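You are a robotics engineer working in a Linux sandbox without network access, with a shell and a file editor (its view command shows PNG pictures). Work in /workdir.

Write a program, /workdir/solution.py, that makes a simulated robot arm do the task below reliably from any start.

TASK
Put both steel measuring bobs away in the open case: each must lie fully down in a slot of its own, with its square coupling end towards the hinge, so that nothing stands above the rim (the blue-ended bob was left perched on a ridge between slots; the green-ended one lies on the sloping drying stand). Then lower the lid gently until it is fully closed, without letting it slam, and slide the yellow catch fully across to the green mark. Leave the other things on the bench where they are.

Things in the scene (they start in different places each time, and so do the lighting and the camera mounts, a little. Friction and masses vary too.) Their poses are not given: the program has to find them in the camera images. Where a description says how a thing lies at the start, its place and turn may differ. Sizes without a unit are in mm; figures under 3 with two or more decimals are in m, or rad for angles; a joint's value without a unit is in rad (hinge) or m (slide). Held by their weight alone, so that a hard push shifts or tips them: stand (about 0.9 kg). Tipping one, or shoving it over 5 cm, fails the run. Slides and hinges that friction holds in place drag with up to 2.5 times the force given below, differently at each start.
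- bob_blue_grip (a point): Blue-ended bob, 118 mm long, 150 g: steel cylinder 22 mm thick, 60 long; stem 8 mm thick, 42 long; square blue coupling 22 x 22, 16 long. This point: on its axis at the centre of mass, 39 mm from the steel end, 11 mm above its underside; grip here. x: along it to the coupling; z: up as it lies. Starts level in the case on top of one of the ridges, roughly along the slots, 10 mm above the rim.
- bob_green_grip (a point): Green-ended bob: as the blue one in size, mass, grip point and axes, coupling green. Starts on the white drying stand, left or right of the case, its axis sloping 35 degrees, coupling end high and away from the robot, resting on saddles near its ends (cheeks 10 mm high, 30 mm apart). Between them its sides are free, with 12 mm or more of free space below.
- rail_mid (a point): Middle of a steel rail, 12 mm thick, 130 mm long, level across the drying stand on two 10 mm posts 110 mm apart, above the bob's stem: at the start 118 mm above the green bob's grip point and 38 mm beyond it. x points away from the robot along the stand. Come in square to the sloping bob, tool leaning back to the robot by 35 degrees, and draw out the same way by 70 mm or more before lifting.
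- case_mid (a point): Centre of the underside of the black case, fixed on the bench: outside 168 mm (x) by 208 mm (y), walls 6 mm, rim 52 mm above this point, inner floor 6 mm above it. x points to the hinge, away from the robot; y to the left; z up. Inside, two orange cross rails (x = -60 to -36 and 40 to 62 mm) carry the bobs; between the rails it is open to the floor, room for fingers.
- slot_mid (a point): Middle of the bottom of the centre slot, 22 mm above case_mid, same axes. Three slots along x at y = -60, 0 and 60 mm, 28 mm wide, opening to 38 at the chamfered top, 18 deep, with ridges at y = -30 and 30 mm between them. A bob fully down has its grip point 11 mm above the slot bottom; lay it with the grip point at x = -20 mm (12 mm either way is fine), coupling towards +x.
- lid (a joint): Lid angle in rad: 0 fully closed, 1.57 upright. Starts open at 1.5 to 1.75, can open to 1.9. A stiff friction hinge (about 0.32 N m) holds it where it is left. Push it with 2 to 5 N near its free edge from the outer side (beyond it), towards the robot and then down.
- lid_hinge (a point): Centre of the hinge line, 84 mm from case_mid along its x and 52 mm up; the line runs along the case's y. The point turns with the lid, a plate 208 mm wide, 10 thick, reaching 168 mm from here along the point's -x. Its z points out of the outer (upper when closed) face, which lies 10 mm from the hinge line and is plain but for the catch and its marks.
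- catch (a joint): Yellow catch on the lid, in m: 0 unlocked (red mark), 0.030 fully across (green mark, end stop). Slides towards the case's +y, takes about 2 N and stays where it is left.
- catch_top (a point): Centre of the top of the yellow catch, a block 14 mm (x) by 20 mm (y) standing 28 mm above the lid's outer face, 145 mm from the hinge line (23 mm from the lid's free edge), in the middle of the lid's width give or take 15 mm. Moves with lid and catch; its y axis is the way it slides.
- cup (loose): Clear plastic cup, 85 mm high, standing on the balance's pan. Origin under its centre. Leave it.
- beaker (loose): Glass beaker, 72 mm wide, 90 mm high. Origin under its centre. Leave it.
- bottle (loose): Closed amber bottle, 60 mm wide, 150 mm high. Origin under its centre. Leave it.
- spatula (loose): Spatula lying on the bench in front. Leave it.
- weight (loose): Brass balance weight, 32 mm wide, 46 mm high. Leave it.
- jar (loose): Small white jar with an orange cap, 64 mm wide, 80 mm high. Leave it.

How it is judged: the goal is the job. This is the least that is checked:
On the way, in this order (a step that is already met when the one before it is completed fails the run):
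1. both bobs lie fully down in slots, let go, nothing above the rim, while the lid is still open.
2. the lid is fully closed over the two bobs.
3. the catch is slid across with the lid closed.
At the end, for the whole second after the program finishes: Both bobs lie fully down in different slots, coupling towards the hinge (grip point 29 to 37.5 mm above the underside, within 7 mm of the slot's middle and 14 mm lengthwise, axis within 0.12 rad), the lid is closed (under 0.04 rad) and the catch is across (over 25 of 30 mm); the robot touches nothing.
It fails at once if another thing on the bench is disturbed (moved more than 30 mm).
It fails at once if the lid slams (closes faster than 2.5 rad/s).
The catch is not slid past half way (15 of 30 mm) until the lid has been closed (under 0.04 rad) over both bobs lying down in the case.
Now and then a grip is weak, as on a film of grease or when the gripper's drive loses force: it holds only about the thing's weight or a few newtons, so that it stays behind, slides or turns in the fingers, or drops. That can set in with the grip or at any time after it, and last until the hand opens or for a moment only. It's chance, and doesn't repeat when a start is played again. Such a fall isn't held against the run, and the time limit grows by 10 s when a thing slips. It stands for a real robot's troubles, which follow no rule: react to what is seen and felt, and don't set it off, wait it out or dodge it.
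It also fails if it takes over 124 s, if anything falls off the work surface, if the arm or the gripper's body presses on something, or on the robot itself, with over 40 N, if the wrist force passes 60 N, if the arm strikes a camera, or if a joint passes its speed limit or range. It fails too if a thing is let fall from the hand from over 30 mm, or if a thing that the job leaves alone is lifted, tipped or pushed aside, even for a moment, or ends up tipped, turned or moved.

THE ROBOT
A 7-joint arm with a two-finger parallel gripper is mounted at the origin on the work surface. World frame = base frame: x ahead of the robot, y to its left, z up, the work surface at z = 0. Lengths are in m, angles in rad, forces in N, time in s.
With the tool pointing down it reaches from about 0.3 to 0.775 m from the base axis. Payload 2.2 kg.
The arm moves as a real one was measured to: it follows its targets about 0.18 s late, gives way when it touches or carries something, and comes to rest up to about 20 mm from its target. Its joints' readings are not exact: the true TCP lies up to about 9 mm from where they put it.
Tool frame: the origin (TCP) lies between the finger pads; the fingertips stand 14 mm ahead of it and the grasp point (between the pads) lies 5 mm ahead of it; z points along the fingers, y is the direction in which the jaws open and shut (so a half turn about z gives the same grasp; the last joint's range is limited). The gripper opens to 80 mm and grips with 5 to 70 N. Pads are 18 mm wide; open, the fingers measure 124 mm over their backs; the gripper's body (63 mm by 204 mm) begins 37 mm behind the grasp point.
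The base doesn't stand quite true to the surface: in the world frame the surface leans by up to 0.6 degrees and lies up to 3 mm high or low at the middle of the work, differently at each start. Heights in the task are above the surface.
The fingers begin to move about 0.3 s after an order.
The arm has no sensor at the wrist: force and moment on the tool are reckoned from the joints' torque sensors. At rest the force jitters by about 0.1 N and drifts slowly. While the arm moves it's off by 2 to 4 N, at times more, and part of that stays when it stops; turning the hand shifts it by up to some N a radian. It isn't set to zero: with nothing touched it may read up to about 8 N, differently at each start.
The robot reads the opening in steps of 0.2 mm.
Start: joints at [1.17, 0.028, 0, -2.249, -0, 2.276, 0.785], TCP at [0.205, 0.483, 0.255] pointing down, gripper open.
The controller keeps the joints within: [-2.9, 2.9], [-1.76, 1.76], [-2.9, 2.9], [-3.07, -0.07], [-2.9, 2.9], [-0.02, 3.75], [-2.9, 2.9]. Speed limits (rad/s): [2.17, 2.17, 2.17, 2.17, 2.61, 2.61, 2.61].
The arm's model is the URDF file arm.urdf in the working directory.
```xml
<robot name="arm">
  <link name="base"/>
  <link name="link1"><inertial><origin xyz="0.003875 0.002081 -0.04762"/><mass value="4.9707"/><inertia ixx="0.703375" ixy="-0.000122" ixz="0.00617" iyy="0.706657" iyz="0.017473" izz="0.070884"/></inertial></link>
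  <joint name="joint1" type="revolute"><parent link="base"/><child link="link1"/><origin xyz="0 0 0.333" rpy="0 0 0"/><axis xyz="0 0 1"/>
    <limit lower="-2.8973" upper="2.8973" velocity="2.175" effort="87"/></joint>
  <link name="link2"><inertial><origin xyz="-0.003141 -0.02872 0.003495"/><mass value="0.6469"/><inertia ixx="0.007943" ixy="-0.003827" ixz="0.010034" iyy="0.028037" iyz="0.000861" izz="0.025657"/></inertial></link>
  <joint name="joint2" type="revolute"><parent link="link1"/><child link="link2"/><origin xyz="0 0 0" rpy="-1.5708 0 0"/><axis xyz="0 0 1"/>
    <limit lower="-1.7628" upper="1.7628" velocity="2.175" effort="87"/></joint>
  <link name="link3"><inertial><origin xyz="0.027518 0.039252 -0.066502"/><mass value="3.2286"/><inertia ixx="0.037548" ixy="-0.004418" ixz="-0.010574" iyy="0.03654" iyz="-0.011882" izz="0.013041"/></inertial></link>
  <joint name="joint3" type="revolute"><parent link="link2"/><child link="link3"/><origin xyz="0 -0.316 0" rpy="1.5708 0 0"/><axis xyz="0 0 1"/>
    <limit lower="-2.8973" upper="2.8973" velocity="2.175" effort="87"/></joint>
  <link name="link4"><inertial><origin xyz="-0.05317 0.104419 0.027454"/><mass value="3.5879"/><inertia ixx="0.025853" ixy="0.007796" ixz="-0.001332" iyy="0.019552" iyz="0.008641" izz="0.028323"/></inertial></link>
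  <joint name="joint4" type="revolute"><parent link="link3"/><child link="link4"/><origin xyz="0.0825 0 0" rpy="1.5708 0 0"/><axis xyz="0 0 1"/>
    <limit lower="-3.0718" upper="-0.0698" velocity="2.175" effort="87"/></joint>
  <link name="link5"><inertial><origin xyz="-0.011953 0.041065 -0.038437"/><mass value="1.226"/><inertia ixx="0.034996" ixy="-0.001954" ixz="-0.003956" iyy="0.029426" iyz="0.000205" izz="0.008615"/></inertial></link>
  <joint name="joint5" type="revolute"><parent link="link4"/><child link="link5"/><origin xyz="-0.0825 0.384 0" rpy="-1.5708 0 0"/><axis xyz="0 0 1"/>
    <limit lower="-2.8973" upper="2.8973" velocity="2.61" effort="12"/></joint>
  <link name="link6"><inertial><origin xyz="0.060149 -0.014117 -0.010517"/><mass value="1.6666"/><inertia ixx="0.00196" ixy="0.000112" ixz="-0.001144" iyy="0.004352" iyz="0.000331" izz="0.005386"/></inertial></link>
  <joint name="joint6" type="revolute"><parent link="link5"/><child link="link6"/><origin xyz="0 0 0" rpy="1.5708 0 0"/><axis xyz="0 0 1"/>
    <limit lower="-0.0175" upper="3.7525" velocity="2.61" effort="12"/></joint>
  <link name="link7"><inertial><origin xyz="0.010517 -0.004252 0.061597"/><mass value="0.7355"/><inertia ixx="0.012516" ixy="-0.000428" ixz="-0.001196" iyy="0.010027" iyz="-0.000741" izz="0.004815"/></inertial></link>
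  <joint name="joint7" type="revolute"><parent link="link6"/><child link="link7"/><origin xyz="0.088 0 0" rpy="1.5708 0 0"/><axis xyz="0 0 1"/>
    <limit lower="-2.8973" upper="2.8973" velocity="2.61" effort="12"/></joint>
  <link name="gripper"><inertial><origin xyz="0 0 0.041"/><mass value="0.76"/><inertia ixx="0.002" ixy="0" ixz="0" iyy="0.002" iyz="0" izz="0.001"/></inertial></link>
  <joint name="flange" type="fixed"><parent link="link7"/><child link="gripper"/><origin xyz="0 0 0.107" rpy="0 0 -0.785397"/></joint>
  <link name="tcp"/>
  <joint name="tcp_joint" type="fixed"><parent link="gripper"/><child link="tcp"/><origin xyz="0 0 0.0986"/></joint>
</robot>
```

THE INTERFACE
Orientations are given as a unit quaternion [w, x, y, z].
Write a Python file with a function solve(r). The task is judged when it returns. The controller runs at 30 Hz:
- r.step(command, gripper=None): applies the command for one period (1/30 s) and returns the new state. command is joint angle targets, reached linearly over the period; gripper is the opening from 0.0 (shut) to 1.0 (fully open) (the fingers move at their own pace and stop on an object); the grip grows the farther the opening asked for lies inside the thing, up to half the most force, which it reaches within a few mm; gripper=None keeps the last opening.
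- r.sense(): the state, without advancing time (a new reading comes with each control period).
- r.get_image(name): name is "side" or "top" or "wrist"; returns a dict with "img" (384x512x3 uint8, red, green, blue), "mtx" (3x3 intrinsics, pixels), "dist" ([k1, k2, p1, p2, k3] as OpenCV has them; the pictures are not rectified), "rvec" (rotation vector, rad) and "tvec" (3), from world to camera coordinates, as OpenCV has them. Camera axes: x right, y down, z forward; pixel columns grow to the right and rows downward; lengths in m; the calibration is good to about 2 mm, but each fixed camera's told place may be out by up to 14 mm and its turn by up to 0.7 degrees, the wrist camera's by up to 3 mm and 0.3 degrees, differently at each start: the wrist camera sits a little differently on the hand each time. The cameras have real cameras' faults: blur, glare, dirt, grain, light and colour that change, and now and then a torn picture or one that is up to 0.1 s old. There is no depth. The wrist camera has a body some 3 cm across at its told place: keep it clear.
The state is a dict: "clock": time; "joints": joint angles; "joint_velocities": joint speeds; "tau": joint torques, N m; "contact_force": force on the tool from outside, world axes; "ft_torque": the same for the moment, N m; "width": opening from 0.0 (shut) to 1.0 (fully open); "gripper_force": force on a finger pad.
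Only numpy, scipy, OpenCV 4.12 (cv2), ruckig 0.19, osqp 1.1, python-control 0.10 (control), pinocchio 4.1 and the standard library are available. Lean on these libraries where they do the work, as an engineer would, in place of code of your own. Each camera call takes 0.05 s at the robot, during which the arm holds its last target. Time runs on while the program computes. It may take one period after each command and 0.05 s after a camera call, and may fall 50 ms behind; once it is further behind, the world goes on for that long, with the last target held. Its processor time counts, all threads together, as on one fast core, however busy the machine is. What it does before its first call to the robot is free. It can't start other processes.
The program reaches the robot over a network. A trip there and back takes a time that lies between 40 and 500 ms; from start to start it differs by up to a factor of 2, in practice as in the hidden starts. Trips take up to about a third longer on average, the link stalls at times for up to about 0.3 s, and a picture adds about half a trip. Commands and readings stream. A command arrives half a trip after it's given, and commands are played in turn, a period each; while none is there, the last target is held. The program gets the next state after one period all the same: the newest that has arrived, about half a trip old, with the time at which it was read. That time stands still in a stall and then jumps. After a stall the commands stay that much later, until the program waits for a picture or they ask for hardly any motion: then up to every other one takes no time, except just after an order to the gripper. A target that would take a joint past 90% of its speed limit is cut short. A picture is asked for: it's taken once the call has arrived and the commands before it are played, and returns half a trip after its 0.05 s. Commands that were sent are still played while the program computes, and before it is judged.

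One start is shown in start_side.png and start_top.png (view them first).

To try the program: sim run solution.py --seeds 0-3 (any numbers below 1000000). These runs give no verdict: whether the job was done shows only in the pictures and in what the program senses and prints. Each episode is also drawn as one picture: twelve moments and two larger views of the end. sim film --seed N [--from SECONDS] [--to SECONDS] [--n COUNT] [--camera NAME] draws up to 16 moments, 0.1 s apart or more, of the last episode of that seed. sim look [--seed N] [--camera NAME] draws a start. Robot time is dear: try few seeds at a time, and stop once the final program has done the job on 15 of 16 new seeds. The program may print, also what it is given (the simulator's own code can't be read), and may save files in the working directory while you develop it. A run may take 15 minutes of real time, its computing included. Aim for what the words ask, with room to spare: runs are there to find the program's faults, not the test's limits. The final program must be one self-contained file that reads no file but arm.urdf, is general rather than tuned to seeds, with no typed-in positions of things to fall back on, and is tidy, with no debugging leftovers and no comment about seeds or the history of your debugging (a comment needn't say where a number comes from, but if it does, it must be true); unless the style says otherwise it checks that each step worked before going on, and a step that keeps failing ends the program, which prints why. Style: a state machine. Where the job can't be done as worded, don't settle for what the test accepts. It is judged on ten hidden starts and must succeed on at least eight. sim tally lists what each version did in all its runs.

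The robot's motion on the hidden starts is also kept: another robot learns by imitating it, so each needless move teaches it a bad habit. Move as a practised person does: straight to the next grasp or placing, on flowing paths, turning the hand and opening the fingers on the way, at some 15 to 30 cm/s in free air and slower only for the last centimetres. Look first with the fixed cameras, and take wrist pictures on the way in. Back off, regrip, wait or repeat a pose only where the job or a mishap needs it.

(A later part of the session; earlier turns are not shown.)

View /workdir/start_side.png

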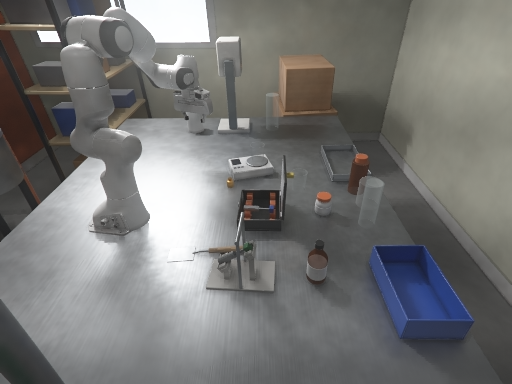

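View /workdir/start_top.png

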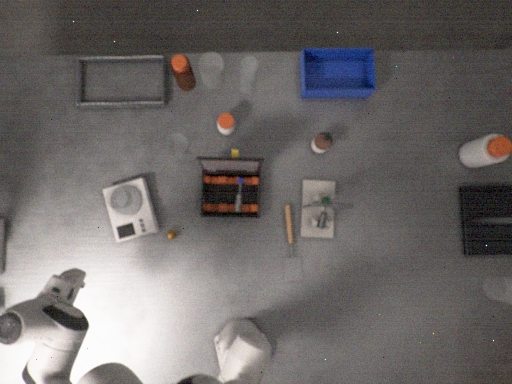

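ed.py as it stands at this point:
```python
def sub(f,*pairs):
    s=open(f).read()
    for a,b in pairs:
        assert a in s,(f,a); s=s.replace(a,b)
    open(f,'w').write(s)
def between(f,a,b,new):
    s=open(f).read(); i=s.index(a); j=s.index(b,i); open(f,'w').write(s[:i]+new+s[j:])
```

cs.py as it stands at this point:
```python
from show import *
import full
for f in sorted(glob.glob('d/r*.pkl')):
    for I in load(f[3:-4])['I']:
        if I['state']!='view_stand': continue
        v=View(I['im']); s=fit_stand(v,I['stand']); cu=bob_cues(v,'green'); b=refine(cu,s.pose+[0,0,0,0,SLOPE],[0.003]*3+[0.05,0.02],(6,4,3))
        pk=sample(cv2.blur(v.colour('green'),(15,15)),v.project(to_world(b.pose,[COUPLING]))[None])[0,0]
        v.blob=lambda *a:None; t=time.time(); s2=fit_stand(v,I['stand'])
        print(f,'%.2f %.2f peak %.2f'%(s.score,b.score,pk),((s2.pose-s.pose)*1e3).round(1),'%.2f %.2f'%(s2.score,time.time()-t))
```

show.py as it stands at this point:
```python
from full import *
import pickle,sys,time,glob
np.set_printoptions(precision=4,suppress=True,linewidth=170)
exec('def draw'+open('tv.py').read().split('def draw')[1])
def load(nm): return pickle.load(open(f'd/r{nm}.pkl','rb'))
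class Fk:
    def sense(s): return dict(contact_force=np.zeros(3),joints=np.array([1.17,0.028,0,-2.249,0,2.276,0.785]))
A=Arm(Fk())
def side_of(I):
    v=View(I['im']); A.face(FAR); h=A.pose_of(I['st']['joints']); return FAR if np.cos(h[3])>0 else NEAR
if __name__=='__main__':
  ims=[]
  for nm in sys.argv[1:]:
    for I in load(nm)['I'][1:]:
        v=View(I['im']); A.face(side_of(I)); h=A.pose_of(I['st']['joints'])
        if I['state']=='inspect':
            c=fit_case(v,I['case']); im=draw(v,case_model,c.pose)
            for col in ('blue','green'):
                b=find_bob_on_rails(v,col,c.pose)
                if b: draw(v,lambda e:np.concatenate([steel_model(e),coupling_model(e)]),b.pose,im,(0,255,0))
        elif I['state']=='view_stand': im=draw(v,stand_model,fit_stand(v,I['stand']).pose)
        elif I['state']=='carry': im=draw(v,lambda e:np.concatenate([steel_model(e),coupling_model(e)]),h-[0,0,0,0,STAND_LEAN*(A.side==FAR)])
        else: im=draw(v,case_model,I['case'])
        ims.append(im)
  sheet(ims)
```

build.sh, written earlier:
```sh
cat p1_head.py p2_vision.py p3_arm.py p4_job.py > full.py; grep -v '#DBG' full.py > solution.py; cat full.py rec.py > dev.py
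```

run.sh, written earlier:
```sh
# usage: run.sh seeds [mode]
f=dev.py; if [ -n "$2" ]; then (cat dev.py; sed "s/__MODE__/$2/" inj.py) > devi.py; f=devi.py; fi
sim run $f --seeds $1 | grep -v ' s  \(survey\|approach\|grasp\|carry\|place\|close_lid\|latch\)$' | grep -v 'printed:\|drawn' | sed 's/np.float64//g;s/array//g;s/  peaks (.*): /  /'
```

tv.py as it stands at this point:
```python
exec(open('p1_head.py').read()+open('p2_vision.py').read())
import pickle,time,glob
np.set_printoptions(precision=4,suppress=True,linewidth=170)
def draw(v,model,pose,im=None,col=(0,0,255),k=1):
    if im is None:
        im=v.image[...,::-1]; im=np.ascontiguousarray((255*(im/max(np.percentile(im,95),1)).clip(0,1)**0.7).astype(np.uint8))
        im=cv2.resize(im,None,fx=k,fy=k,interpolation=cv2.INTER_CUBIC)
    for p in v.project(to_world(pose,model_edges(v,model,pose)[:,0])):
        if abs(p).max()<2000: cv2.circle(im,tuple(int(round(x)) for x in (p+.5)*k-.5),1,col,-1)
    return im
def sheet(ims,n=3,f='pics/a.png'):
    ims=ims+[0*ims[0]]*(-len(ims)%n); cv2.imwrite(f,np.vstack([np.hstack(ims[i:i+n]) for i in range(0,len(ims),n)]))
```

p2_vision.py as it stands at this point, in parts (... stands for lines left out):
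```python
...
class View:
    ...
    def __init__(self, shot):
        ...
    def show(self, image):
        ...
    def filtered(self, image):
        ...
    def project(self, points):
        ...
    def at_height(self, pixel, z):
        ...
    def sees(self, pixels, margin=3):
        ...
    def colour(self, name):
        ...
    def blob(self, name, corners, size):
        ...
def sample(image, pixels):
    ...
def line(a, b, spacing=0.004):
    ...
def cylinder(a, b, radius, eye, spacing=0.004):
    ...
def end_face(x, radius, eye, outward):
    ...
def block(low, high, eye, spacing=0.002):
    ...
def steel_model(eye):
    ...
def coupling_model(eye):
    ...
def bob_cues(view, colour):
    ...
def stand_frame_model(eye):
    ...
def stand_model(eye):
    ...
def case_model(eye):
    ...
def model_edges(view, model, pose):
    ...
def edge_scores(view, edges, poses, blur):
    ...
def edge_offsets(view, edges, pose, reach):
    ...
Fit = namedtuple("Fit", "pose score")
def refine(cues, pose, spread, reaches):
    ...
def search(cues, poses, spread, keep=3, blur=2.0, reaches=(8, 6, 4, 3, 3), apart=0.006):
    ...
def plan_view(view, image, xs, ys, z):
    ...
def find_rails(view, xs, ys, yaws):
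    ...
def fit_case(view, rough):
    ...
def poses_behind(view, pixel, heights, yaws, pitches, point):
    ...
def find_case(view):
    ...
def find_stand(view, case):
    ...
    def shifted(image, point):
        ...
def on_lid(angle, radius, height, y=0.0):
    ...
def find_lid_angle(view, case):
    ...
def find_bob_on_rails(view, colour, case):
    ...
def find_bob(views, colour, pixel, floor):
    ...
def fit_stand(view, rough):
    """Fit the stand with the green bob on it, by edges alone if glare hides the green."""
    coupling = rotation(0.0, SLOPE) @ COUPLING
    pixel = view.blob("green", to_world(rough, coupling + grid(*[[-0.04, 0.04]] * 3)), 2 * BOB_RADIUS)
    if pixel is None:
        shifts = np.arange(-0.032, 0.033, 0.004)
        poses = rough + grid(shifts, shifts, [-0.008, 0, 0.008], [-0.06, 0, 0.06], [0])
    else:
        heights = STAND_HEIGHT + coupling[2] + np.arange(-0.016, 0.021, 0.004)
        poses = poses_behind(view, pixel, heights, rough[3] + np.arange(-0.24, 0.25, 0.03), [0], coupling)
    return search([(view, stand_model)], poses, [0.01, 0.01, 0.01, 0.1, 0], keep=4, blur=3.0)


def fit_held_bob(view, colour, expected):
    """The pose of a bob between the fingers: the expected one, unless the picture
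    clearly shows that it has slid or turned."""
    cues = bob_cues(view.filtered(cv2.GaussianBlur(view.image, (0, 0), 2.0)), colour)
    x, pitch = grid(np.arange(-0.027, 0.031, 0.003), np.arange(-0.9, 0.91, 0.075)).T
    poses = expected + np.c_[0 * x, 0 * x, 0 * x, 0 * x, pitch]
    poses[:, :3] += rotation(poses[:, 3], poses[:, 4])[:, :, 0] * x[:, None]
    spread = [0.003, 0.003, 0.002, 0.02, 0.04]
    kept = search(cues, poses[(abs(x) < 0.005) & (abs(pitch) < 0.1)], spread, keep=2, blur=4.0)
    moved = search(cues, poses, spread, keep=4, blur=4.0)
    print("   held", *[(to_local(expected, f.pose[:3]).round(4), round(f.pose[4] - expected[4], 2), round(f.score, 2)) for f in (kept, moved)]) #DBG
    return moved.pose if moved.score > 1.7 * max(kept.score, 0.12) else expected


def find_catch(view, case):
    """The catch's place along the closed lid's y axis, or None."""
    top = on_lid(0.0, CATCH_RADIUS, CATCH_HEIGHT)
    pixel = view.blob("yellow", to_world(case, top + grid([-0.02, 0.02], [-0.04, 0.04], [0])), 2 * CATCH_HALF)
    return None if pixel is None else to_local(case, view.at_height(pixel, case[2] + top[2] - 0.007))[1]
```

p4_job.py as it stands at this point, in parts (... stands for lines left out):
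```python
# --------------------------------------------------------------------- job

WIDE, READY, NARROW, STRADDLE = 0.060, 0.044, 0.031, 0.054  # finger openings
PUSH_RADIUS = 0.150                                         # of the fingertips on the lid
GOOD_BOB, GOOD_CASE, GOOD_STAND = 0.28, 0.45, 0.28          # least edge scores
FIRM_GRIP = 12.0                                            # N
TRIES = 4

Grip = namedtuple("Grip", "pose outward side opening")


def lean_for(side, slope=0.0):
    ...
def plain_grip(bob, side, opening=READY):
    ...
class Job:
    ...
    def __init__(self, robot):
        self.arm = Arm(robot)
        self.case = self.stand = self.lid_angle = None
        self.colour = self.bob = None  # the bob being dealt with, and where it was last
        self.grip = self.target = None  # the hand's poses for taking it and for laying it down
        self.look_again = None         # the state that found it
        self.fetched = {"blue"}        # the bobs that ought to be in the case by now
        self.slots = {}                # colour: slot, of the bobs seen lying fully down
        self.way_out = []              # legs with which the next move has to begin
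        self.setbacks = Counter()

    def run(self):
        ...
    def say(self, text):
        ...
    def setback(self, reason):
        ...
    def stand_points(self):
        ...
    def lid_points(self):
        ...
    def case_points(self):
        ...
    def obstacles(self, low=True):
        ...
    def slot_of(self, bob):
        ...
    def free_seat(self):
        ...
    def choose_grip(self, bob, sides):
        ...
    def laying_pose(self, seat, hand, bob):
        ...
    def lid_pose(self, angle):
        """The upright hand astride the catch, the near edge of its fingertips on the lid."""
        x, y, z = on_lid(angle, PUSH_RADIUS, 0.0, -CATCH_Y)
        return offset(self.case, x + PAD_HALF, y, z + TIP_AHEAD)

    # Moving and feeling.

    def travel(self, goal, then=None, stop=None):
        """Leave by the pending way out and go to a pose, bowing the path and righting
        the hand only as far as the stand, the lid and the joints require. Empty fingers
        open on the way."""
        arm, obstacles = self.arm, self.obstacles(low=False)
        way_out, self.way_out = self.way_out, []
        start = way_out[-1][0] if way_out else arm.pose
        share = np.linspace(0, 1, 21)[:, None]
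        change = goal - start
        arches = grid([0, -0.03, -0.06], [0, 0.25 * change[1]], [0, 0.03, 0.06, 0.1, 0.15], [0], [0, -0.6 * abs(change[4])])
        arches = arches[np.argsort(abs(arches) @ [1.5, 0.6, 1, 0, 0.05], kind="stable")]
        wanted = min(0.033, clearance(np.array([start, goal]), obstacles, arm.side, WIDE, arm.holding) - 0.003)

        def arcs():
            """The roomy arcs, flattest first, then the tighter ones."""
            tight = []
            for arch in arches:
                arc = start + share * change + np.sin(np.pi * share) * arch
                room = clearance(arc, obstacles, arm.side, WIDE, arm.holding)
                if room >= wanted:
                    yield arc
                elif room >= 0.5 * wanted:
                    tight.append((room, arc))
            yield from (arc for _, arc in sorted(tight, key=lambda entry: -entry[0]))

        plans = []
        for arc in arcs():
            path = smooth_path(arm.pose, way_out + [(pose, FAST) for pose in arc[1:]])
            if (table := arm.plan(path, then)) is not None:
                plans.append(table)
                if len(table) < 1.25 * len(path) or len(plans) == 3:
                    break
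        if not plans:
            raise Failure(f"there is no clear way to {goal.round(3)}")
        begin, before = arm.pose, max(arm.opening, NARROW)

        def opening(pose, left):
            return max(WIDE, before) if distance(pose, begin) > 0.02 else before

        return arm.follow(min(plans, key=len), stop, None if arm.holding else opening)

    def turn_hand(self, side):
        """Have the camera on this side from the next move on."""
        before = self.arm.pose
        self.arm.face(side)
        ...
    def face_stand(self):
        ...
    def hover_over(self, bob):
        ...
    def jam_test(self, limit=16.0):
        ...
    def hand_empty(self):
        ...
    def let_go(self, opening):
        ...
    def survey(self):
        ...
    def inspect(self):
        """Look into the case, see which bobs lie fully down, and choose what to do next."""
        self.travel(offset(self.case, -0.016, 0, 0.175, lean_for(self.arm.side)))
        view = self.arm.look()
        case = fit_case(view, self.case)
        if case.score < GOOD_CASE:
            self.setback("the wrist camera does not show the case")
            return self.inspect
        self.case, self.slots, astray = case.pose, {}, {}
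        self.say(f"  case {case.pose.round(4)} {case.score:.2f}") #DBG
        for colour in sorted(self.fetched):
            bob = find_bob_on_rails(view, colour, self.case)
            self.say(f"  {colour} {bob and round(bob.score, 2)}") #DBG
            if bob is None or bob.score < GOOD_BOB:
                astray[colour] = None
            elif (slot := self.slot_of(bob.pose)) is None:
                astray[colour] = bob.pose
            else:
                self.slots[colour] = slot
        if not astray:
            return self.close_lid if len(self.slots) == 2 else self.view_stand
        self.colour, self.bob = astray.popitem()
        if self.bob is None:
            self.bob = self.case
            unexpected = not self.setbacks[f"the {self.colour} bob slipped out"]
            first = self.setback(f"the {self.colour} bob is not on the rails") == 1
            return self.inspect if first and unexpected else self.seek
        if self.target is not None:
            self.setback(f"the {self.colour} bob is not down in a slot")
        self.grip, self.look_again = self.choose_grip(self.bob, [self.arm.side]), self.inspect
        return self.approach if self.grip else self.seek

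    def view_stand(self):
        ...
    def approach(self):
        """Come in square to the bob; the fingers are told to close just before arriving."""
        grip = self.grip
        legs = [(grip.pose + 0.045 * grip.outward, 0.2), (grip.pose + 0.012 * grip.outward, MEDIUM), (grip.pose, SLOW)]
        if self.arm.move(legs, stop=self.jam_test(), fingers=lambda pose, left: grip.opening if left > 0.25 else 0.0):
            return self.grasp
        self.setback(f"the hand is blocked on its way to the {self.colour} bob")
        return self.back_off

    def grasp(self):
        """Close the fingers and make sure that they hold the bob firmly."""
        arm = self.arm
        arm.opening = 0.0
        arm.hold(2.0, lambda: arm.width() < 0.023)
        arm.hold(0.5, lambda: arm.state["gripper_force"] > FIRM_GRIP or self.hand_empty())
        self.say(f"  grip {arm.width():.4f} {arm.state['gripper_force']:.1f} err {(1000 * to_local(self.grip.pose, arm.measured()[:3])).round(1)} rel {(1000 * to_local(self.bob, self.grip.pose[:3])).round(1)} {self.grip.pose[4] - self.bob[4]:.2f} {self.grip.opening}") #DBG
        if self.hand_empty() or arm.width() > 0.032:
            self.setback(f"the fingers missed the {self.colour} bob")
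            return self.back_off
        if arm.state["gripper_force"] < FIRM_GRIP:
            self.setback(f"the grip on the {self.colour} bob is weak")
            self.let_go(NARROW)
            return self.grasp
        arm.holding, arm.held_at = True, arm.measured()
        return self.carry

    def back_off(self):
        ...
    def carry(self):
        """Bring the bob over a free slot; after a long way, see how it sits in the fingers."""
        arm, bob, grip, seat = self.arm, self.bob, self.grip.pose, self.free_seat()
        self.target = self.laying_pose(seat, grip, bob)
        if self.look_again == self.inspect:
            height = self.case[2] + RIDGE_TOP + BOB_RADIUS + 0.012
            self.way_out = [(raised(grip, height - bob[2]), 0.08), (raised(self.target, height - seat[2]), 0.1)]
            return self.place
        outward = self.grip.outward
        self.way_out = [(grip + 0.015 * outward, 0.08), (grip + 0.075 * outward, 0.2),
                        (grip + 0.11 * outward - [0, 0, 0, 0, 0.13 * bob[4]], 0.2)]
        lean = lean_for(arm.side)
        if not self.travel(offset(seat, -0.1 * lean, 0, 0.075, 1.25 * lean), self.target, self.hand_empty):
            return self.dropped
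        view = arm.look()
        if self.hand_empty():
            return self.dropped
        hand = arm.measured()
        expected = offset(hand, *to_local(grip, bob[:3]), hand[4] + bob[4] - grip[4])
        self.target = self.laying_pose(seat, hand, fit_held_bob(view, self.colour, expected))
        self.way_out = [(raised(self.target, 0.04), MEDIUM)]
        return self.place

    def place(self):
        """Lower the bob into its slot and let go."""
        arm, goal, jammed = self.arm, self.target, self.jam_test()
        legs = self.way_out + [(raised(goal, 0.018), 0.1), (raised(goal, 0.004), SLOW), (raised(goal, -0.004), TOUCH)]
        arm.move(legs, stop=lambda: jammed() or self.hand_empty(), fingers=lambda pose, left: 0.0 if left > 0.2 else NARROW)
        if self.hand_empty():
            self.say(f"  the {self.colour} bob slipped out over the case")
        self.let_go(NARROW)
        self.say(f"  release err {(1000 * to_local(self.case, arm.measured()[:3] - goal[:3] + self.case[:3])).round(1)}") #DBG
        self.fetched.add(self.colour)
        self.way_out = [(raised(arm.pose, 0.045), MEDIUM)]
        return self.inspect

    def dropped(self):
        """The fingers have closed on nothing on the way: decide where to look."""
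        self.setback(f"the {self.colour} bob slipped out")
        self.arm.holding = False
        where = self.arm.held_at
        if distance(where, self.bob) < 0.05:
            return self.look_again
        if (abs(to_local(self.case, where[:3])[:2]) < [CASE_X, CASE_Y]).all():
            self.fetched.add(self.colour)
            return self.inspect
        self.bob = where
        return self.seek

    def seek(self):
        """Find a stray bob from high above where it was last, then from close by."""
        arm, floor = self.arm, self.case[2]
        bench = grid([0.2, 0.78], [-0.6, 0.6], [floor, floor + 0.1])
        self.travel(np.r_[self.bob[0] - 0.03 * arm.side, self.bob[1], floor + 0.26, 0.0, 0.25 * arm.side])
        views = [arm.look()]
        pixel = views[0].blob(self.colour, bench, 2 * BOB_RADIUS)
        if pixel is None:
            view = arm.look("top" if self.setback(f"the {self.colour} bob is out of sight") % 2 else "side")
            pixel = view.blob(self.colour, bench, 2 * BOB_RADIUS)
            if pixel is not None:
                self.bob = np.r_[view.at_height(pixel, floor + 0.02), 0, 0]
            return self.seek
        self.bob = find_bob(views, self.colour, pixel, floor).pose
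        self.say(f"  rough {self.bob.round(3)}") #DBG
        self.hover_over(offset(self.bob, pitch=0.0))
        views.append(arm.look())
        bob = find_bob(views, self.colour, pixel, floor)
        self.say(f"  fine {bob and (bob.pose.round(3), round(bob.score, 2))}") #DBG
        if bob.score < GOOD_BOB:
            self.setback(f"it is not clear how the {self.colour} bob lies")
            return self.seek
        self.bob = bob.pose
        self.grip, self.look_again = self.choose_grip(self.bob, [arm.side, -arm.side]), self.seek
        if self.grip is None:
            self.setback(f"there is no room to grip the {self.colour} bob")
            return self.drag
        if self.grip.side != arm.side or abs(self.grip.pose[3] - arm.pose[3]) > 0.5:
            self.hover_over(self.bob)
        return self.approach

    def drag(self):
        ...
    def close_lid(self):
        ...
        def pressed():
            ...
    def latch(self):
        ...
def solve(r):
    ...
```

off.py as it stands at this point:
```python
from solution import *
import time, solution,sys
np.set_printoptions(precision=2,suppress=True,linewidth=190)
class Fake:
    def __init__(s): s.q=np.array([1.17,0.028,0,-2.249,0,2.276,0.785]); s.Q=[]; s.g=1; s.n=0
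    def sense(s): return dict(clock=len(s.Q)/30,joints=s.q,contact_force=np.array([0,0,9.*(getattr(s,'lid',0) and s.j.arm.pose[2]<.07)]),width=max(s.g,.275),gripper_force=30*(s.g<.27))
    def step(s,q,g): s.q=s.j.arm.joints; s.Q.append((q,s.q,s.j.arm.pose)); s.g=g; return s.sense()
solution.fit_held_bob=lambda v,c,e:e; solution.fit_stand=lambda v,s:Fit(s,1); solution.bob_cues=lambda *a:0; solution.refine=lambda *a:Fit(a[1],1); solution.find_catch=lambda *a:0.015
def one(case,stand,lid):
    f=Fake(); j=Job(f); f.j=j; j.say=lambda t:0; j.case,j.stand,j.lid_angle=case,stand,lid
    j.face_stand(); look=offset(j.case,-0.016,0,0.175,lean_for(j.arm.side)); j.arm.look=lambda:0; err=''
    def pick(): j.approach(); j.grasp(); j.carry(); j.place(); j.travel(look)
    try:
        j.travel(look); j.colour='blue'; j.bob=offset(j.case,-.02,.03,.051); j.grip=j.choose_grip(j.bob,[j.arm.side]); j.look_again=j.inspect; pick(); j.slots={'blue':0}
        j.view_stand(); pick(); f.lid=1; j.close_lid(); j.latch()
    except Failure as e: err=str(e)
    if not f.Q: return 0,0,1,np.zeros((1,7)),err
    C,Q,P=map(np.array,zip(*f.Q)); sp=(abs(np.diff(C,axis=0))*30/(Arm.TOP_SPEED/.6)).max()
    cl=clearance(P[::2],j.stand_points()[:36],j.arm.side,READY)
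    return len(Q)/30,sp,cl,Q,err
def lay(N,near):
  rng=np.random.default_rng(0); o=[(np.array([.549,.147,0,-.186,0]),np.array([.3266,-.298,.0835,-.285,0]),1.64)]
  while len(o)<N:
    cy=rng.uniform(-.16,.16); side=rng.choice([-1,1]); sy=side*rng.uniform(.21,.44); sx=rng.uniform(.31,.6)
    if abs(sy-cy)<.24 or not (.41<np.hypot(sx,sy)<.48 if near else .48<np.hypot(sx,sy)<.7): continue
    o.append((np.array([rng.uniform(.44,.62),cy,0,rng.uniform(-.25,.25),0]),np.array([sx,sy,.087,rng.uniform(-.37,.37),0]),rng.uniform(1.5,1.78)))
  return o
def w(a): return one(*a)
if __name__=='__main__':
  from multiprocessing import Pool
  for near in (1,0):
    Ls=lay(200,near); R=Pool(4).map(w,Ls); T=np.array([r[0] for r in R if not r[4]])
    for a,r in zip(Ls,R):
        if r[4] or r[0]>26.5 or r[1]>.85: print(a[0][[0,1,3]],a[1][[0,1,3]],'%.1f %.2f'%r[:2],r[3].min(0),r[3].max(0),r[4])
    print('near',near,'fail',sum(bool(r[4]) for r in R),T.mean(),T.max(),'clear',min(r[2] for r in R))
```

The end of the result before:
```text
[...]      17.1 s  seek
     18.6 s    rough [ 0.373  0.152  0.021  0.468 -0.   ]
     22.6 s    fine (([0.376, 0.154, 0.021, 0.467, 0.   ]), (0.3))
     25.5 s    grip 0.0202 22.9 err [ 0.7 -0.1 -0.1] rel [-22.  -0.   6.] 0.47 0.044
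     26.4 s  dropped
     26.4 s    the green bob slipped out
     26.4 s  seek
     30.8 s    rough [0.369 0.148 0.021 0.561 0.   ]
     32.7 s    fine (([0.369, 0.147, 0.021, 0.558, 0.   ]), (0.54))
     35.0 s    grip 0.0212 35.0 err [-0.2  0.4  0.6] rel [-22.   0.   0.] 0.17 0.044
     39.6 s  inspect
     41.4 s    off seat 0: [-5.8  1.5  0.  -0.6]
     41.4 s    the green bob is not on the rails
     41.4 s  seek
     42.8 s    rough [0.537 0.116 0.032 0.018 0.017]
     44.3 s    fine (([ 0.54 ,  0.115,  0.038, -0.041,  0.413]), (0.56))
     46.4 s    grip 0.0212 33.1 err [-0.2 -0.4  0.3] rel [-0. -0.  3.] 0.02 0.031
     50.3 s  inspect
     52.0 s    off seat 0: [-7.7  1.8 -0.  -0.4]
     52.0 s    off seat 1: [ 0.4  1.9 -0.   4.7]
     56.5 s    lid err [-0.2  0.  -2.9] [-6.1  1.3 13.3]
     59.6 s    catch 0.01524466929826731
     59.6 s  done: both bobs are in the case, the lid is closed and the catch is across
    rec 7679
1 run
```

```bash
cd /workdir; python3 - <<'E'
from ed import *
sub('p2_vision.py',("""    return search([(view, stand_model)], poses, [0.01, 0.01, 0.01, 0.1, 0], keep=4, blur=3.0)
""","""    cues, spread = [(view, stand_model)], [0.01, 0.01, 0.01, 0.1, 0]
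    first = search(cues, poses, spread, blur=3.0)
    shifts = np.arange(-0.006, 0.0061, 0.002)
    poses = first.pose + grid(shifts, shifts / 2, shifts, [-0.02, 0, 0.02], [0])
    return search(cues, poses, spread, blur=1.5, reaches=(4, 3, 3), apart=0.0025)
"""))
sub('p4_job.py',("""GOOD_BOB, GOOD_CASE, GOOD_STAND = 0.28, 0.45, 0.28          # least edge scores
""","""GOOD_BOB, GOOD_STRAY = 0.28, 0.40                           # least edge scores
GOOD_CASE, GOOD_STAND = 0.45, 0.28
"""),("if bob.score < GOOD_BOB:\n            self.setback(f\"it is not","if bob.score < GOOD_STRAY:\n            self.setback(f\"it is not"),
("""        grip = self.grip
        legs = [(grip.pose + 0.045 * grip.outward, 0.2), (grip.pose + 0.012 * grip.outward, MEDIUM), (grip.pose, SLOW)]
""","""        grip = self.grip
        near, last = (SLOW, TOUCH) if self.look_again == self.seek else (MEDIUM, SLOW)
        legs = [(grip.pose + 0.045 * grip.outward, 0.2), (grip.pose + 0.012 * grip.outward, near), (grip.pose, last)]
"""))
E
sh build.sh; OMP_NUM_THREADS=1 python3 cs.py | cut -c1-90; sh run.sh 20-21 "('off','green',0.012,0.0)" | grep 'seed\|wrist\|held\|stand \[\|off seat\|done\|Stop\|the \|rec';  sh run.sh 22-23 "('off','green',-0.002,0.22)" | grep 'seed\|wrist\|held\|stand \[\|off seat\|done\|Stop\|the \|rec'
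```

```text
d/r10435.pkl 0.51 0.68 peak 0.30 [ 0.4  0.2 -0.1  0.5 -0. ] 0.51 0.42
d/r13193.pkl 0.42 0.65 peak 0.26 [ 0.5 -0.1 -0.3  2.4 -0. ] 0.43 0.27
d/r14629.pkl 0.46 0.66 peak 0.27 [-0.5  0.   0.1 -0.3  0. ] 0.46 0.26
d/r191.pkl 0.54 0.61 peak 0.30 [-0.  -0.  -0.   0.2 -0. ] 0.54 0.29
d/r21651.pkl 0.58 0.72 peak 0.33 [ 0. -0. -0.  0.  0.] 0.58 0.34
d/r24775.pkl 0.62 0.70 peak 0.38 [ 0.  0. -0.  0.  0.] 0.62 0.37
d/r24969.pkl 0.47 0.60 peak 0.31 [-0.   0.  -0.  -0.1 -0. ] 0.47 0.31
d/r25223.pkl 0.46 0.68 peak 0.31 [ 0.2 -0.  -0.2  0.8 -0. ] 0.46 0.33
d/r26752.pkl 0.47 0.63 peak 0.27 [-0.3  0.1  0.2 -0.9 -0. ] 0.46 0.32
d/r28789.pkl 0.52 0.74 peak 0.31 [-0.  -0.  -0.1  0.1 -0. ] 0.52 0.37
d/r28789.pkl 0.52 0.70 peak 0.31 [ 0.   0.   0.  -0.1 -0. ] 0.52 0.30
d/r37365.pkl 0.60 0.69 peak 0.35 [-0.  -0.   0.   0.1 -0. ] 0.60 0.31
d/r40540.pkl 0.46 0.57 peak 0.15 [-0.2  0.   0.   0.5  0. ] 0.46 0.29
d/r44349.pkl 0.52 0.65 peak 0.29 [-0.4 -0.1  0.1  0.1  0. ] 0.52 0.32
d/r44704.pkl 0.53 0.69 peak 0.31 [ 0.3  0.  -0.1  0.1 -0. ] 0.53 0.30
d/r4938.pkl 0.44 0.62 peak 0.29 [ 3.  -0.4 -3.5 10.8  0. ] 0.45 0.28
d/r5113.pkl 0.49 0.61 peak 0.36 [-1.1  0.1  0.3 -0.3  0. ] 0.49 0.30
d/r61868.pkl 0.51 0.69 peak 0.31 [-0.8 -0.2  0.2 -0.1  0. ] 0.51 0.35
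d/r6791.pkl 0.52 0.68 peak 0.29 [ 0. -0. -0.  0.  0.] 0.52 0.34
d/r7679.pkl 0.50 0.54 peak 0.21 [-0.1  0.2 -0.  -4.   0. ] 0.50 0.35
d/r8102.pkl 0.46 0.63 peak 0.31 [ 1.4  0.2 -0.5 -1.4  0. ] 0.46 0.29
seed 20: ran (33.61 s, 0.89 s of it while the program computed)
  {'wrist_N': 13.59, 'joint_speed': 0.61}
      0.0 s    case [0.476 0.084 0.    0.02  0.   ] 0.59, stand [0.408 0.432 0.087 0.12  0.   ] 1.14, lid 1.54
      3.2 s    off seat 1: [ -2.5 -32.   18.  -27.7]
      8.8 s    off seat 0: [-0.7  3.   0.   0.8]
     11.2 s    stand [0.416  0.4459 0.0901 0.1533 0.    ] 0.46 bob [-0.3  0.1 -0.2 16.5  1.3] 0.67
       held (([-0.0029, -0.0003, -0.0004]), (-0.07), (0.19)) (([-0.0201,  0.0001,  0.0042]), (-0.22), (0.21))
     19.1 s    off seat 0: [-0.6  2.9  0.   0.8]
     19.1 s    off seat 1: [-12.3  -1.5  -0.   -0.8]
     19.1 s    the green bob is not down in a slot
     24.8 s    off seat 0: [-0.9  3.   0.   0.9]
     24.8 s    off seat 1: [2.9 0.1 0.  2.2]
     32.1 s  done: both bobs are in the case, the lid is closed and the catch is across
    rec 55316
seed 21: ran (33.89 s, 0.85 s of it while the program computed)
  {'wrist_N': 10.76, 'joint_speed': 0.61}
      0.0 s    case [ 0.572  0.064  0.    -0.18   0.   ] 0.54, stand [ 0.424 -0.352  0.087 -0.12   0.   ] 1.41, lid 1.54
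      3.3 s    off seat 1: [ -4.8 -24.3  18.  -30. ]
      8.8 s    off seat 0: [ 2.3 -0.6 -0.  -2.7]
     12.3 s    stand [ 0.4106 -0.3678  0.0961 -0.0896 -0.    ] 0.53 bob [-0.  -1.3 -2.9 12.3 -5.4] 0.74
     15.1 s    the green bob slipped out
     16.1 s    stand [ 0.4103 -0.3706  0.0923 -0.0692  0.    ] 0.51 bob [-0.   0.1  0.7 -2.3  2. ] 0.75
       held (([ 0.0029,  0.0007, -0.0003]), (0.08), (0.51)) (([ 0.0029,  0.0007, -0.0003]), (0.08), (0.51))
     25.2 s    off seat 0: [ 2.4 -1.1 -0.  -3.2]
     25.2 s    off seat -1: [ 4.6 -0.7  0.  -5. ]
     32.5 s  done: both bobs are in the case, the lid is closed and the catch is across
    rec 22390
seed 22: ran (30.87 s, 0.71 s of it while the program computed)
  {'wrist_N': 10.79, 'joint_speed': 0.61}
      0.0 s    case [0.544 0.048 0.    0.06  0.   ] 0.52, stand [ 0.452 -0.368  0.087 -0.18   0.   ] 0.95, lid 1.70
      3.4 s    off seat 0: [-2.5 30.2 18.  28.8]
      9.3 s    off seat 0: [ 1.  -1.3  0.  -2. ]
     12.4 s    stand [ 0.4538 -0.3688  0.0884 -0.1372 -0.    ] 0.58 bob [-0.1 -0.2 -0.1  5.4  9. ] 0.70
       held (([-0.0006, -0.0005, -0.0002]), (-0.09), (0.4)) (([ 0.0023, -0.0007, -0.0009]), (-0.28), (0.51))
     21.6 s    off seat 0: [ 1.3 -2.3  0.  -2.3]
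     21.6 s    off seat -1: [ 6.1 -1.4  0.  -4.2]
     29.4 s  done: both bobs are in the case, the lid is closed and the catch is across
    rec 7107
seed 23: ran (30.26 s, 0.64 s of it while the program computed)
  {'wrist_N': 6.73, 'joint_speed': 0.6}
      0.0 s    case [ 0.552  0.012  0.    -0.18   0.   ] 0.53, stand [ 0.496  0.26   0.087 -0.48   0.   ] 0.93, lid 1.62
      3.4 s    off seat -1: [-0.2 28.  18.  26.5]
      8.9 s    off seat 0: [2.2 4.8 0.  3.4]
     11.4 s    stand [ 0.4985  0.2659  0.0963 -0.4171  0.    ] 0.48 bob [ 0.1  0.1 -0.   5.4  1.9] 0.58
       held (([-0.002 , -0.0003,  0.0006]), (-0.08), (0.17)) (([-0.0072,  0.0005,  0.0036]), (-0.37), (0.25))
     19.9 s    off seat 0: [ 0.7  2.8 -0.   0.7]
     19.9 s    off seat 1: [ 0.1 -3.1 -0.  -1. ]
     25.1 s    the lid does not close
     28.8 s  done: both bobs are in the case, the lid is closed and the catch is across
    rec 37219
```

```bash
cd /workdir; python3 - <<'E'
from show import *
d=load('37219'); A.face(NEAR); c=d['I'][-1]['case']; k=[i for i,s in d['log'] if 'does not close' in s][0]; k0=[i for i,s in d['log'] if s=='close_lid'][0]
print('rest',d['L'][k0-1][1]['contact_force'],d['L'][k0+3][1]['contact_force'])
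for l in d['L'][k-42:k+36:3]:
    s=l[1]; print('%.2f'%s['clock'],round(1e3*to_local(c,l[4][:3])[2]-71,1),round(1e3*to_local(c,A.pose_of(s['joints'])[:3])[2]-71,1),s['contact_force'].round(1),abs(s['joint_velocities']).max().round(3))
from ed import *
between('p2_vision.py','def fit_held_bob','def find_catch','')
between('p4_job.py','    def carry','    def dropped','''    def place(self):
        """Carry the bob to a free slot in one movement, lower it in and let go."""
        arm, bob, grip, seat = self.arm, self.bob, self.grip, self.free_seat()
        goal = self.laying_pose(seat, grip.pose, bob)
        way_in = [(raised(goal, 0.018), 0.1), (raised(goal, 0.004), SLOW), (raised(goal, -0.004), TOUCH)]
        jammed = self.jam_test()

        def trouble():
            nonlocal jammed
            if distance(arm.pose, goal) > 0.07:  # the force reading drifts on a long way
                jammed = self.jam_test()
            return jammed() or self.hand_empty()

        def opening(pose, left):
            return 0.0 if left > 0.2 else NARROW

        if self.look_again == self.inspect:
            height = self.case[2] + RIDGE_TOP + BOB_RADIUS + 0.012
            hop = [(raised(grip.pose, height - bob[2]), 0.08), (raised(goal, height - seat[2]), 0.1)]
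            arm.move(hop + way_in, stop=trouble, fingers=opening)
        else:
            self.way_out = [(grip.pose + 0.015 * grip.outward, 0.08), (grip.pose + 0.075 * grip.outward, 0.2),
                            (grip.pose + 0.11 * grip.outward - [0, 0, 0, 0, 0.13 * bob[4]], 0.2)]
            lean = lean_for(arm.side)
            self.travel(offset(seat, -0.1 * lean, 0, 0.075, 1.25 * lean), [(raised(goal, 0.04), MEDIUM)] + way_in,
                        stop=trouble, fingers=opening)
        if self.hand_empty():
            return self.dropped
        self.let_go(NARROW)
        self.say(f"  release err {(1000 * to_local(self.case, arm.measured()[:3] - goal[:3] + self.case[:3])).round(1)}") #DBG
        self.fetched.add(self.colour)
        self.way_out = [(raised(arm.pose, 0.045), MEDIUM)]
        return self.inspect

''')
between('p4_job.py','    def dropped','    def seek','''    def dropped(self):
        """The fingers have closed on nothing on the way: decide where to look."""
        self.setback(f"the {self.colour} bob slipped out")
        arm = self.arm
        self.let_go(NARROW)
        if arm.pose[2] < self.case[2] + 0.09:
            self.way_out = [(raised(arm.pose, 0.045), MEDIUM)]
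        if distance(arm.held_at, self.bob) < 0.05:
            return self.look_again
        if (abs(to_local(self.case, arm.held_at[:3])[:2]) < [CASE_X, CASE_Y]).all():
            self.fetched.add(self.colour)
            return self.inspect
        self.bob = arm.held_at
        return self.seek

''')
sub('p4_job.py',("return self.carry","return self.place"),
("def travel(self, goal, then=None, stop=None):","def travel(self, goal, way_in=(), then=None, stop=None, fingers=None):"),
("""Leave by the pending way out and go to a pose, bowing the path and righting
        the hand only as far as the stand, the lid and the joints require. Empty fingers
        open on the way.""","""Leave by the pending way out, go to a pose and on along a way in, bowing the path
        and righting the hand only as far as the stand, the lid and the joints require.
        Unless told otherwise, the fingers open on the way."""),
("way_out + [(pose, FAST) for pose in arc[1:]])","[*way_out, *[(pose, FAST) for pose in arc[1:]], *way_in])"),
("None if arm.holding else opening)","fingers or opening)"),
("        self.grip = self.target = None  # the hand's poses for taking it and for laying it down\n","        self.grip = None               # how it is to be taken\n"),
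("        if self.target is not None:\n","        if self.grip is not None:\n"))
sub('off.py',("j.grasp(); j.carry(); j.place()","j.grasp(); j.place()"),("solution.fit_held_bob=lambda v,c,e:e; ",""))
E
```

```text
rest [-7.3809  4.4275 -0.2237] [-7.4985  4.4181 -1.82  ]
23.69 -2.5 13.9 [-8.4  4.4  3.5] 0.144
23.80 -5.0 8.0 [-8.9  5.3  2. ] 0.111
23.90 -7.4 4.0 [-9.5  4.   3.2] 0.082
23.99 -9.1 1.2 [-8.9  3.8  2.6] 0.063
24.09 -9.9 -1.3 [-8.8  4.5  2.9] 0.059
24.19 -10.0 -3.7 [-8.6  5.8  3. ] 0.06
24.27 -10.0 -5.5 [-9.   5.9  2.2] 0.06
24.39 -10.0 -7.6 [-9.3  4.6  1.3] 0.033
24.48 -10.0 -8.3 [-9.2  4.2  1.4] 0.013
24.53 -10.0 -8.5 [-8.9  4.2  1.9] 0.007
24.68 -10.0 -8.6 [-8.9  4.3  1.9] 0.001
24.79 -10.0 -8.6 [-9.1  4.3  1.9] 0.001
24.89 -10.0 -8.6 [-9.   4.3  1.9] 0.001
25.00 -10.0 -8.6 [-9.2  4.4  2.2] 0.001
25.09 -10.0 -8.6 [-9.   4.2  1.9] 0.002
25.20 -10.3 -8.6 [-9.   4.3  2. ] 0.002
25.30 -11.3 -8.6 [-8.9  4.4  2. ] 0.001
25.38 -12.8 -8.6 [-8.9  4.5  1.9] 0.002
25.49 -13.8 -8.8 [-9.3  4.7  2.8] 0.014
25.59 -14.0 -9.2 [-11.4   4.8   5.8] 0.022
25.69 -14.0 -9.2 [-10.5   4.8   5.6] 0.004
25.78 -13.0 -9.2 [-10.8   4.7   5.7] 0.003
25.86 -8.7 -9.2 [-11.    4.6   5.6] 0.001
25.98 -1.4 -9.2 [-11.    4.8   5.5] 0.002
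26.08 4.6 -9.2 [-11.1   4.4   4.7] 0.004
26.18 6.8 -8.1 [-9.3  4.  -0.1] 0.049
```

```bash
cd /workdir; sh build.sh; python3 - <<'E'
from show import *
ims=[]
d=load('37219')
for i,s in d['log']:
    if any(w in s for w in ('case [','grip','release','lid err','catch 0')): print(s)
for I in d['I'][1:]:
    v=View(I['im'])
    if I['state']=='inspect': ims.append(draw(v,case_model,fit_case(v,I['case']).pose,k=1.5))
    if I['state']=='latch': ims.append(draw(v,case_model,raised(I['case'],.01),k=1.5))
sheet(ims,2)
for f in sorted(glob.glob('d/r*.pkl')):
    d=load(f[3:-4]); k=[i for i,s in d['log'] if s=='latch']
    if not k: continue
    A.face(side_of(d['I'][1])); c=d['I'][-1]['case']; z=min(to_local(c,A.pose_of(l[1]['joints'])[:3])[2] for l in d['L'][k[0]-5:k[0]+14])
    print(f,A.side,'case z %.1f lid %.1f'%(c[2]*1e3,z*1e3-71),[s.split('[')[1].split()[-1] for i,s in d['log'] if 'release' in s],[s.split()[1] for i,s in d['log'] if s.startswith('  grip')])
E
```

View /workdir/pics/a.png

```text
  case [ 0.552  0.012  0.    -0.18   0.   ] 0.53, stand [ 0.496  0.26   0.087 -0.48   0.   ] 0.93, lid 1.62
  case [ 0.5656  0.0187  0.0155 -0.1649 -0.    ] 0.62
  grip 0.0208 35.0 err [-1.7 -0.8 -0.2] rel [0. 0. 0.] 0.00 0.044
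  release err [-1.7 -0.2 -0.7]
  case [ 0.5662  0.016   0.0117 -0.1676  0.    ] 0.77
  grip 0.0210 35.0 err [-1.1 -1.1 -0.1] rel [0. 0. 0.] 0.00 0.044
  release err [-1.1  0.   3.2]
  case [ 0.566   0.0185  0.0158 -0.1664  0.    ] 0.64
  lid err [-4.3  1.5 -9.2] [-3.   0.4  6. ]
  catch 0.013932400979272112
d/r10435.pkl -1 case z 6.3 lid 0.1 ['-3.3]', '5.9]', '8.3]'] ['0.0210', '0.0212', '0.0201']
d/r13193.pkl -1 case z 4.5 lid -4.0 ['-0.6]', '-0.3]'] ['0.0212', '0.0212']
d/r14629.pkl -1 case z 10.4 lid -5.5 ['-0.7]', '-0.3]', '-0.8]'] ['0.0212', '0.0212', '0.0202', '0.0212']
d/r191.pkl 1 case z -2.1 lid 5.6 [']', '-1.3]'] ['0.0214', '0.0212']
d/r21651.pkl 1 case z 3.3 lid -1.2 ['0.7]', '4.6]', '1.3]'] ['0.0212', '0.0212', '0.0216']
d/r22390.pkl 1 case z 6.8 lid -1.5 ['1.7]', '0.2]'] ['0.0212', '0.0210', '0.0212']
d/r24969.pkl -1 case z 8.0 lid -4.1 ['-0.3]', '-1.4]'] ['0.0212', '0.0212']
d/r25223.pkl -1 case z 8.7 lid -3.6 ['-2.7]', '3.5]'] ['0.0212', '0.0210']
d/r26752.pkl -1 case z 9.1 lid -3.9 ['-1.8]', '0.1]'] ['0.0210', '0.0212']
d/r28789.pkl 1 case z 5.5 lid -1.1 ['-0.9]', '7.8]'] ['0.0212', '0.0212', '0.0212', '0.0202']
d/r37219.pkl -1 case z 15.8 lid -9.2 ['-0.7]', '3.2]'] ['0.0208', '0.0210']
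d/r37365.pkl 1 case z 5.7 lid -2.2 ['0.2]', ']'] ['0.0212', '0.0212']
d/r40540.pkl -1 case z 5.0 lid -2.7 ['-0.1]', '-0.6]'] ['0.0210', '0.0212']
d/r44349.pkl -1 case z 10.5 lid -4.2 ['-2.4]', '1.1]'] ['0.0212', '0.0212']
d/r44704.pkl -1 case z 5.7 lid -0.5 ['9.8]', '1.9]'] ['0.0212', '0.0212']
d/r4938.pkl -1 case z 7.6 lid -3.2 ['-0.4]', '-1.8]'] ['0.0212', '0.0210']
d/r5113.pkl -1 case z 8.8 lid -4.4 ['-0.9]', '-0.3]', '16.7]', '-0.8]'] ['0.0212', '0.0212', '0.0212', '0.0212', '0.0212']
d/r55316.pkl -1 case z 6.5 lid -3.5 ['7.9]', '-1.7]', '-0.2]'] ['0.0212', '0.0212', '0.0210']
d/r61868.pkl -1 case z 6.3 lid -2.9 ['-2.7]', '-1.7]'] ['0.0212', '0.0212']
d/r6791.pkl -1 case z 5.9 lid -2.6 ['-3.2]', '-0.2]'] ['0.0191', '0.0212']
d/r7107.pkl 1 case z 2.2 lid 0.1 ['0.5]', '3.1]'] ['0.0212', '0.0212']
d/r7679.pkl -1 case z 9.0 lid -3.1 ['-0.9]', '2.9]', '15.7]'] ['0.0212', '0.0212', '0.0202', '0.0212', '0.0212']
d/r8102.pkl -1 case z 3.1 lid -1.9 ['-0.3]', '-0.8]'] ['0.0212', '0.0210']
```

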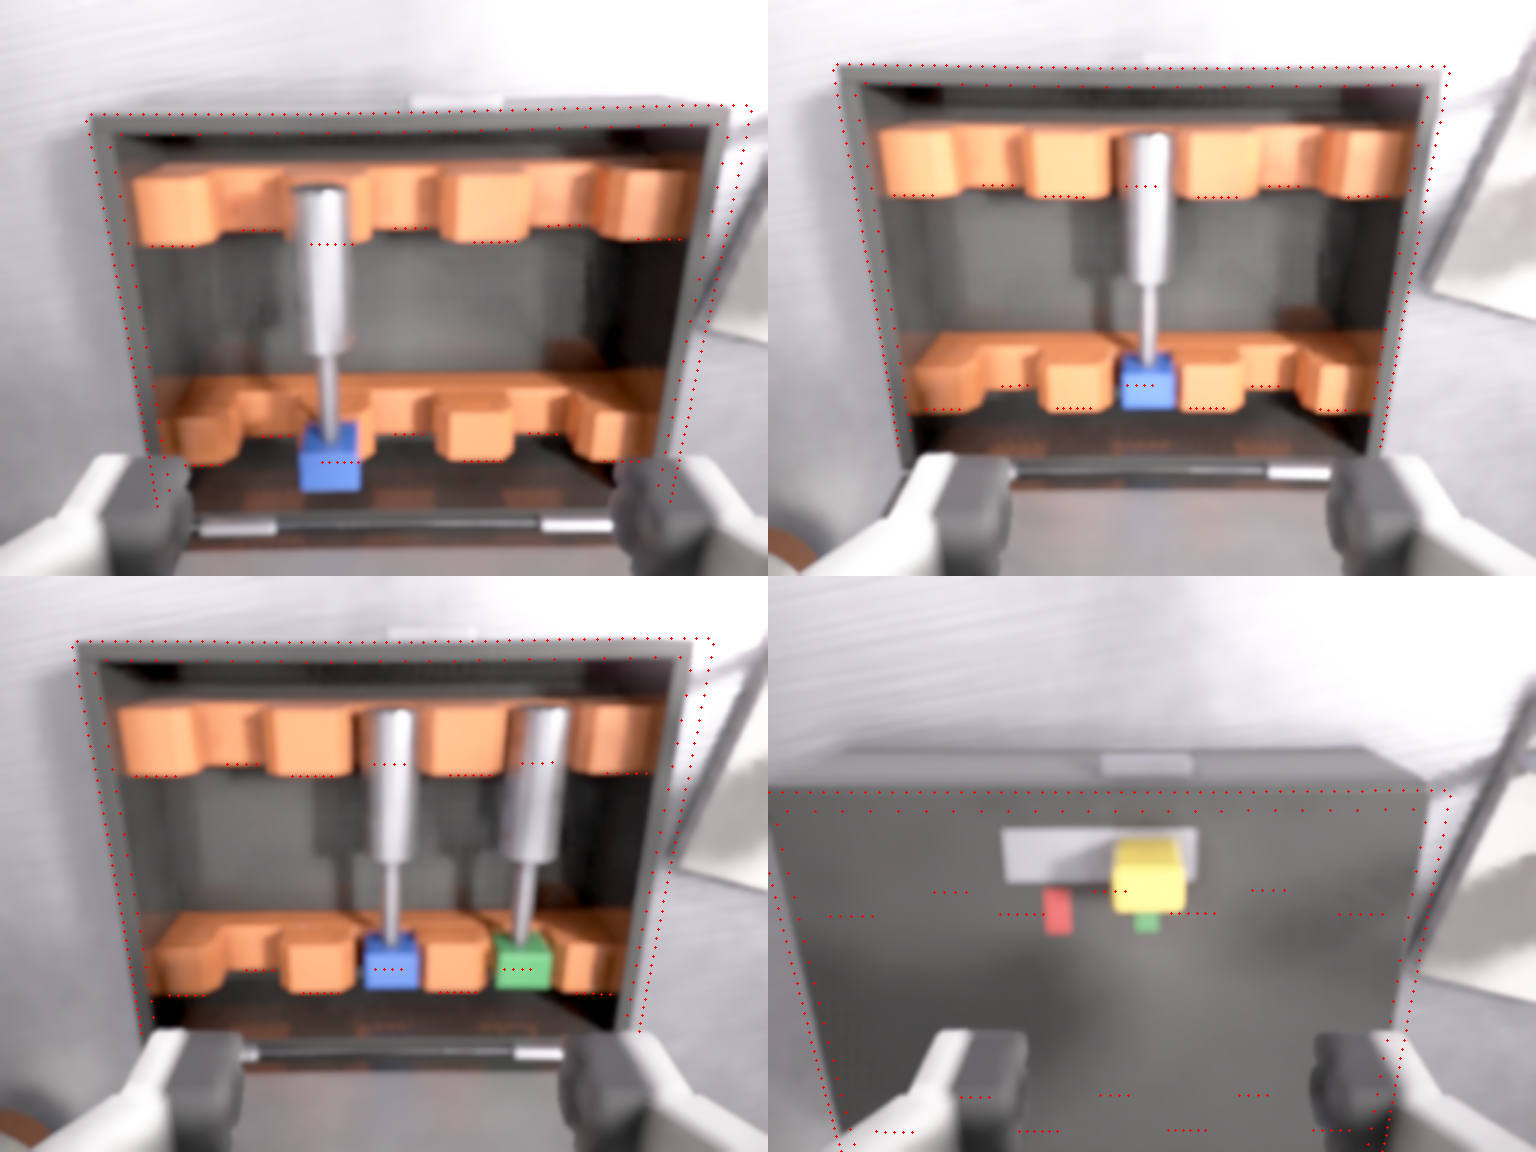

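```bash
cd /workdir; cat > dbg.py <<'E'
from show import *
import full
ref=full.refine
def r2(c,p,s,re):
    f=ref(c,p,s,re); print('   ',(p*1e3).round(1)[:4],'->',(f.pose*1e3).round(1)[:4],round(f.score,2)); return f
full.refine=r2
d=load('37219')
for I in d['I'][1:]:
    if I['state']=='inspect': v=View(I['im']); print(fit_case(v,I['case']).score); r2([(v,case_model)],np.array([.5662,.016,.0117,-.1676,0]),[.01,.01,.01,.05,0],(4,3,3))
E
python3 dbg.py
```

```text
    [ 568.   26.   12. -155.] -> [ 566.8   25.    14.6 -164.3] 0.49
    [ 565.3   19.    14.6 -164.3] -> [ 565.6   18.7   15.5 -164.9] 0.62
    [ 572.8   19.     5.6 -164.3] -> [ 573.1   18.4    5.3 -164.6] 0.54
    [ 566.8   22.    11.6 -164.3] -> [ 566.7   22.3   12.8 -164.6] 0.51
    [ 566.8   25.    14.6 -164.3] -> [ 566.8   25.1   14.7 -164.4] 0.49
    [ 566.8   19.     5.6 -164.3] -> [ 567.2   19.3    4.9 -162.1] 0.51
    [ 565.3   20.5   20.6 -164.3] -> [ 565.3   20.1   18.7 -166.4] 0.55
    [ 572.8   22.     8.6 -164.3] -> [ 573.    21.5    8.3 -165.4] 0.44
0.6157464540665026
    [ 566.2   16.    11.7 -167.6] -> [ 565.9   16.1   11.3 -164.8] 0.66
    [ 566.6   20.7   12.  -164.9] -> [ 566.5   19.8   15.3 -165.3] 0.64
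    [ 566.5   16.8   12.3 -165.3] -> [ 566.2   16.    11.7 -167.6] 0.77
    [ 566.5   19.8   18.3 -165.3] -> [ 566.2   18.6   15.9 -166.9] 0.7
    [ 565.    13.8   15.3 -165.3] -> [ 565.3   13.4   15.9 -164.8] 0.69
    [ 571.    15.3    9.3 -165.3] -> [ 572.    15.2   10.3 -160.5] 0.64
    [ 568.    19.8    3.3 -165.3] -> [ 567.1   19.3    3.5 -166.1] 0.59
    [ 572.5   18.3    3.3 -165.3] -> [ 573.2   17.9    4.7 -163.4] 0.61
    [ 566.5   13.8    6.3 -165.3] -> [ 565.9   12.8    4.5 -167. ] 0.59
0.7670536340589716
    [ 566.2   16.    11.7 -167.6] -> [ 566.2   15.9   11.5 -166.8] 0.77
    [ 567.2   24.    12.  -162.6] -> [ 567.1   24.    14.6 -165.9] 0.48
    [ 565.6   19.5   17.6 -165.9] -> [ 566.    18.5   15.8 -166.4] 0.64
    [ 567.1   19.5    2.6 -165.9] -> [ 567.    19.5    3.1 -164.1] 0.56
    [ 567.1   18.    11.6 -165.9] -> [ 566.    18.1   15.3 -166.7] 0.63
    [ 573.1   18.     5.6 -165.9] -> [ 573.1   17.9    4.8 -162.9] 0.55
    [ 567.1   22.5   11.6 -165.9] -> [ 567.1   22.7   12.8 -166.2] 0.49
    [ 567.1   25.5   17.6 -165.9] -> [ 567.2   25.    15.1 -165.9] 0.46
    [ 565.6   22.5   23.6 -165.9] -> [ 566.2   22.    23.6 -168.1] 0.45
0.6424841784428127
    [ 566.2   16.    11.7 -167.6] -> [ 566.    15.8   11.4 -165.1] 0.7
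```

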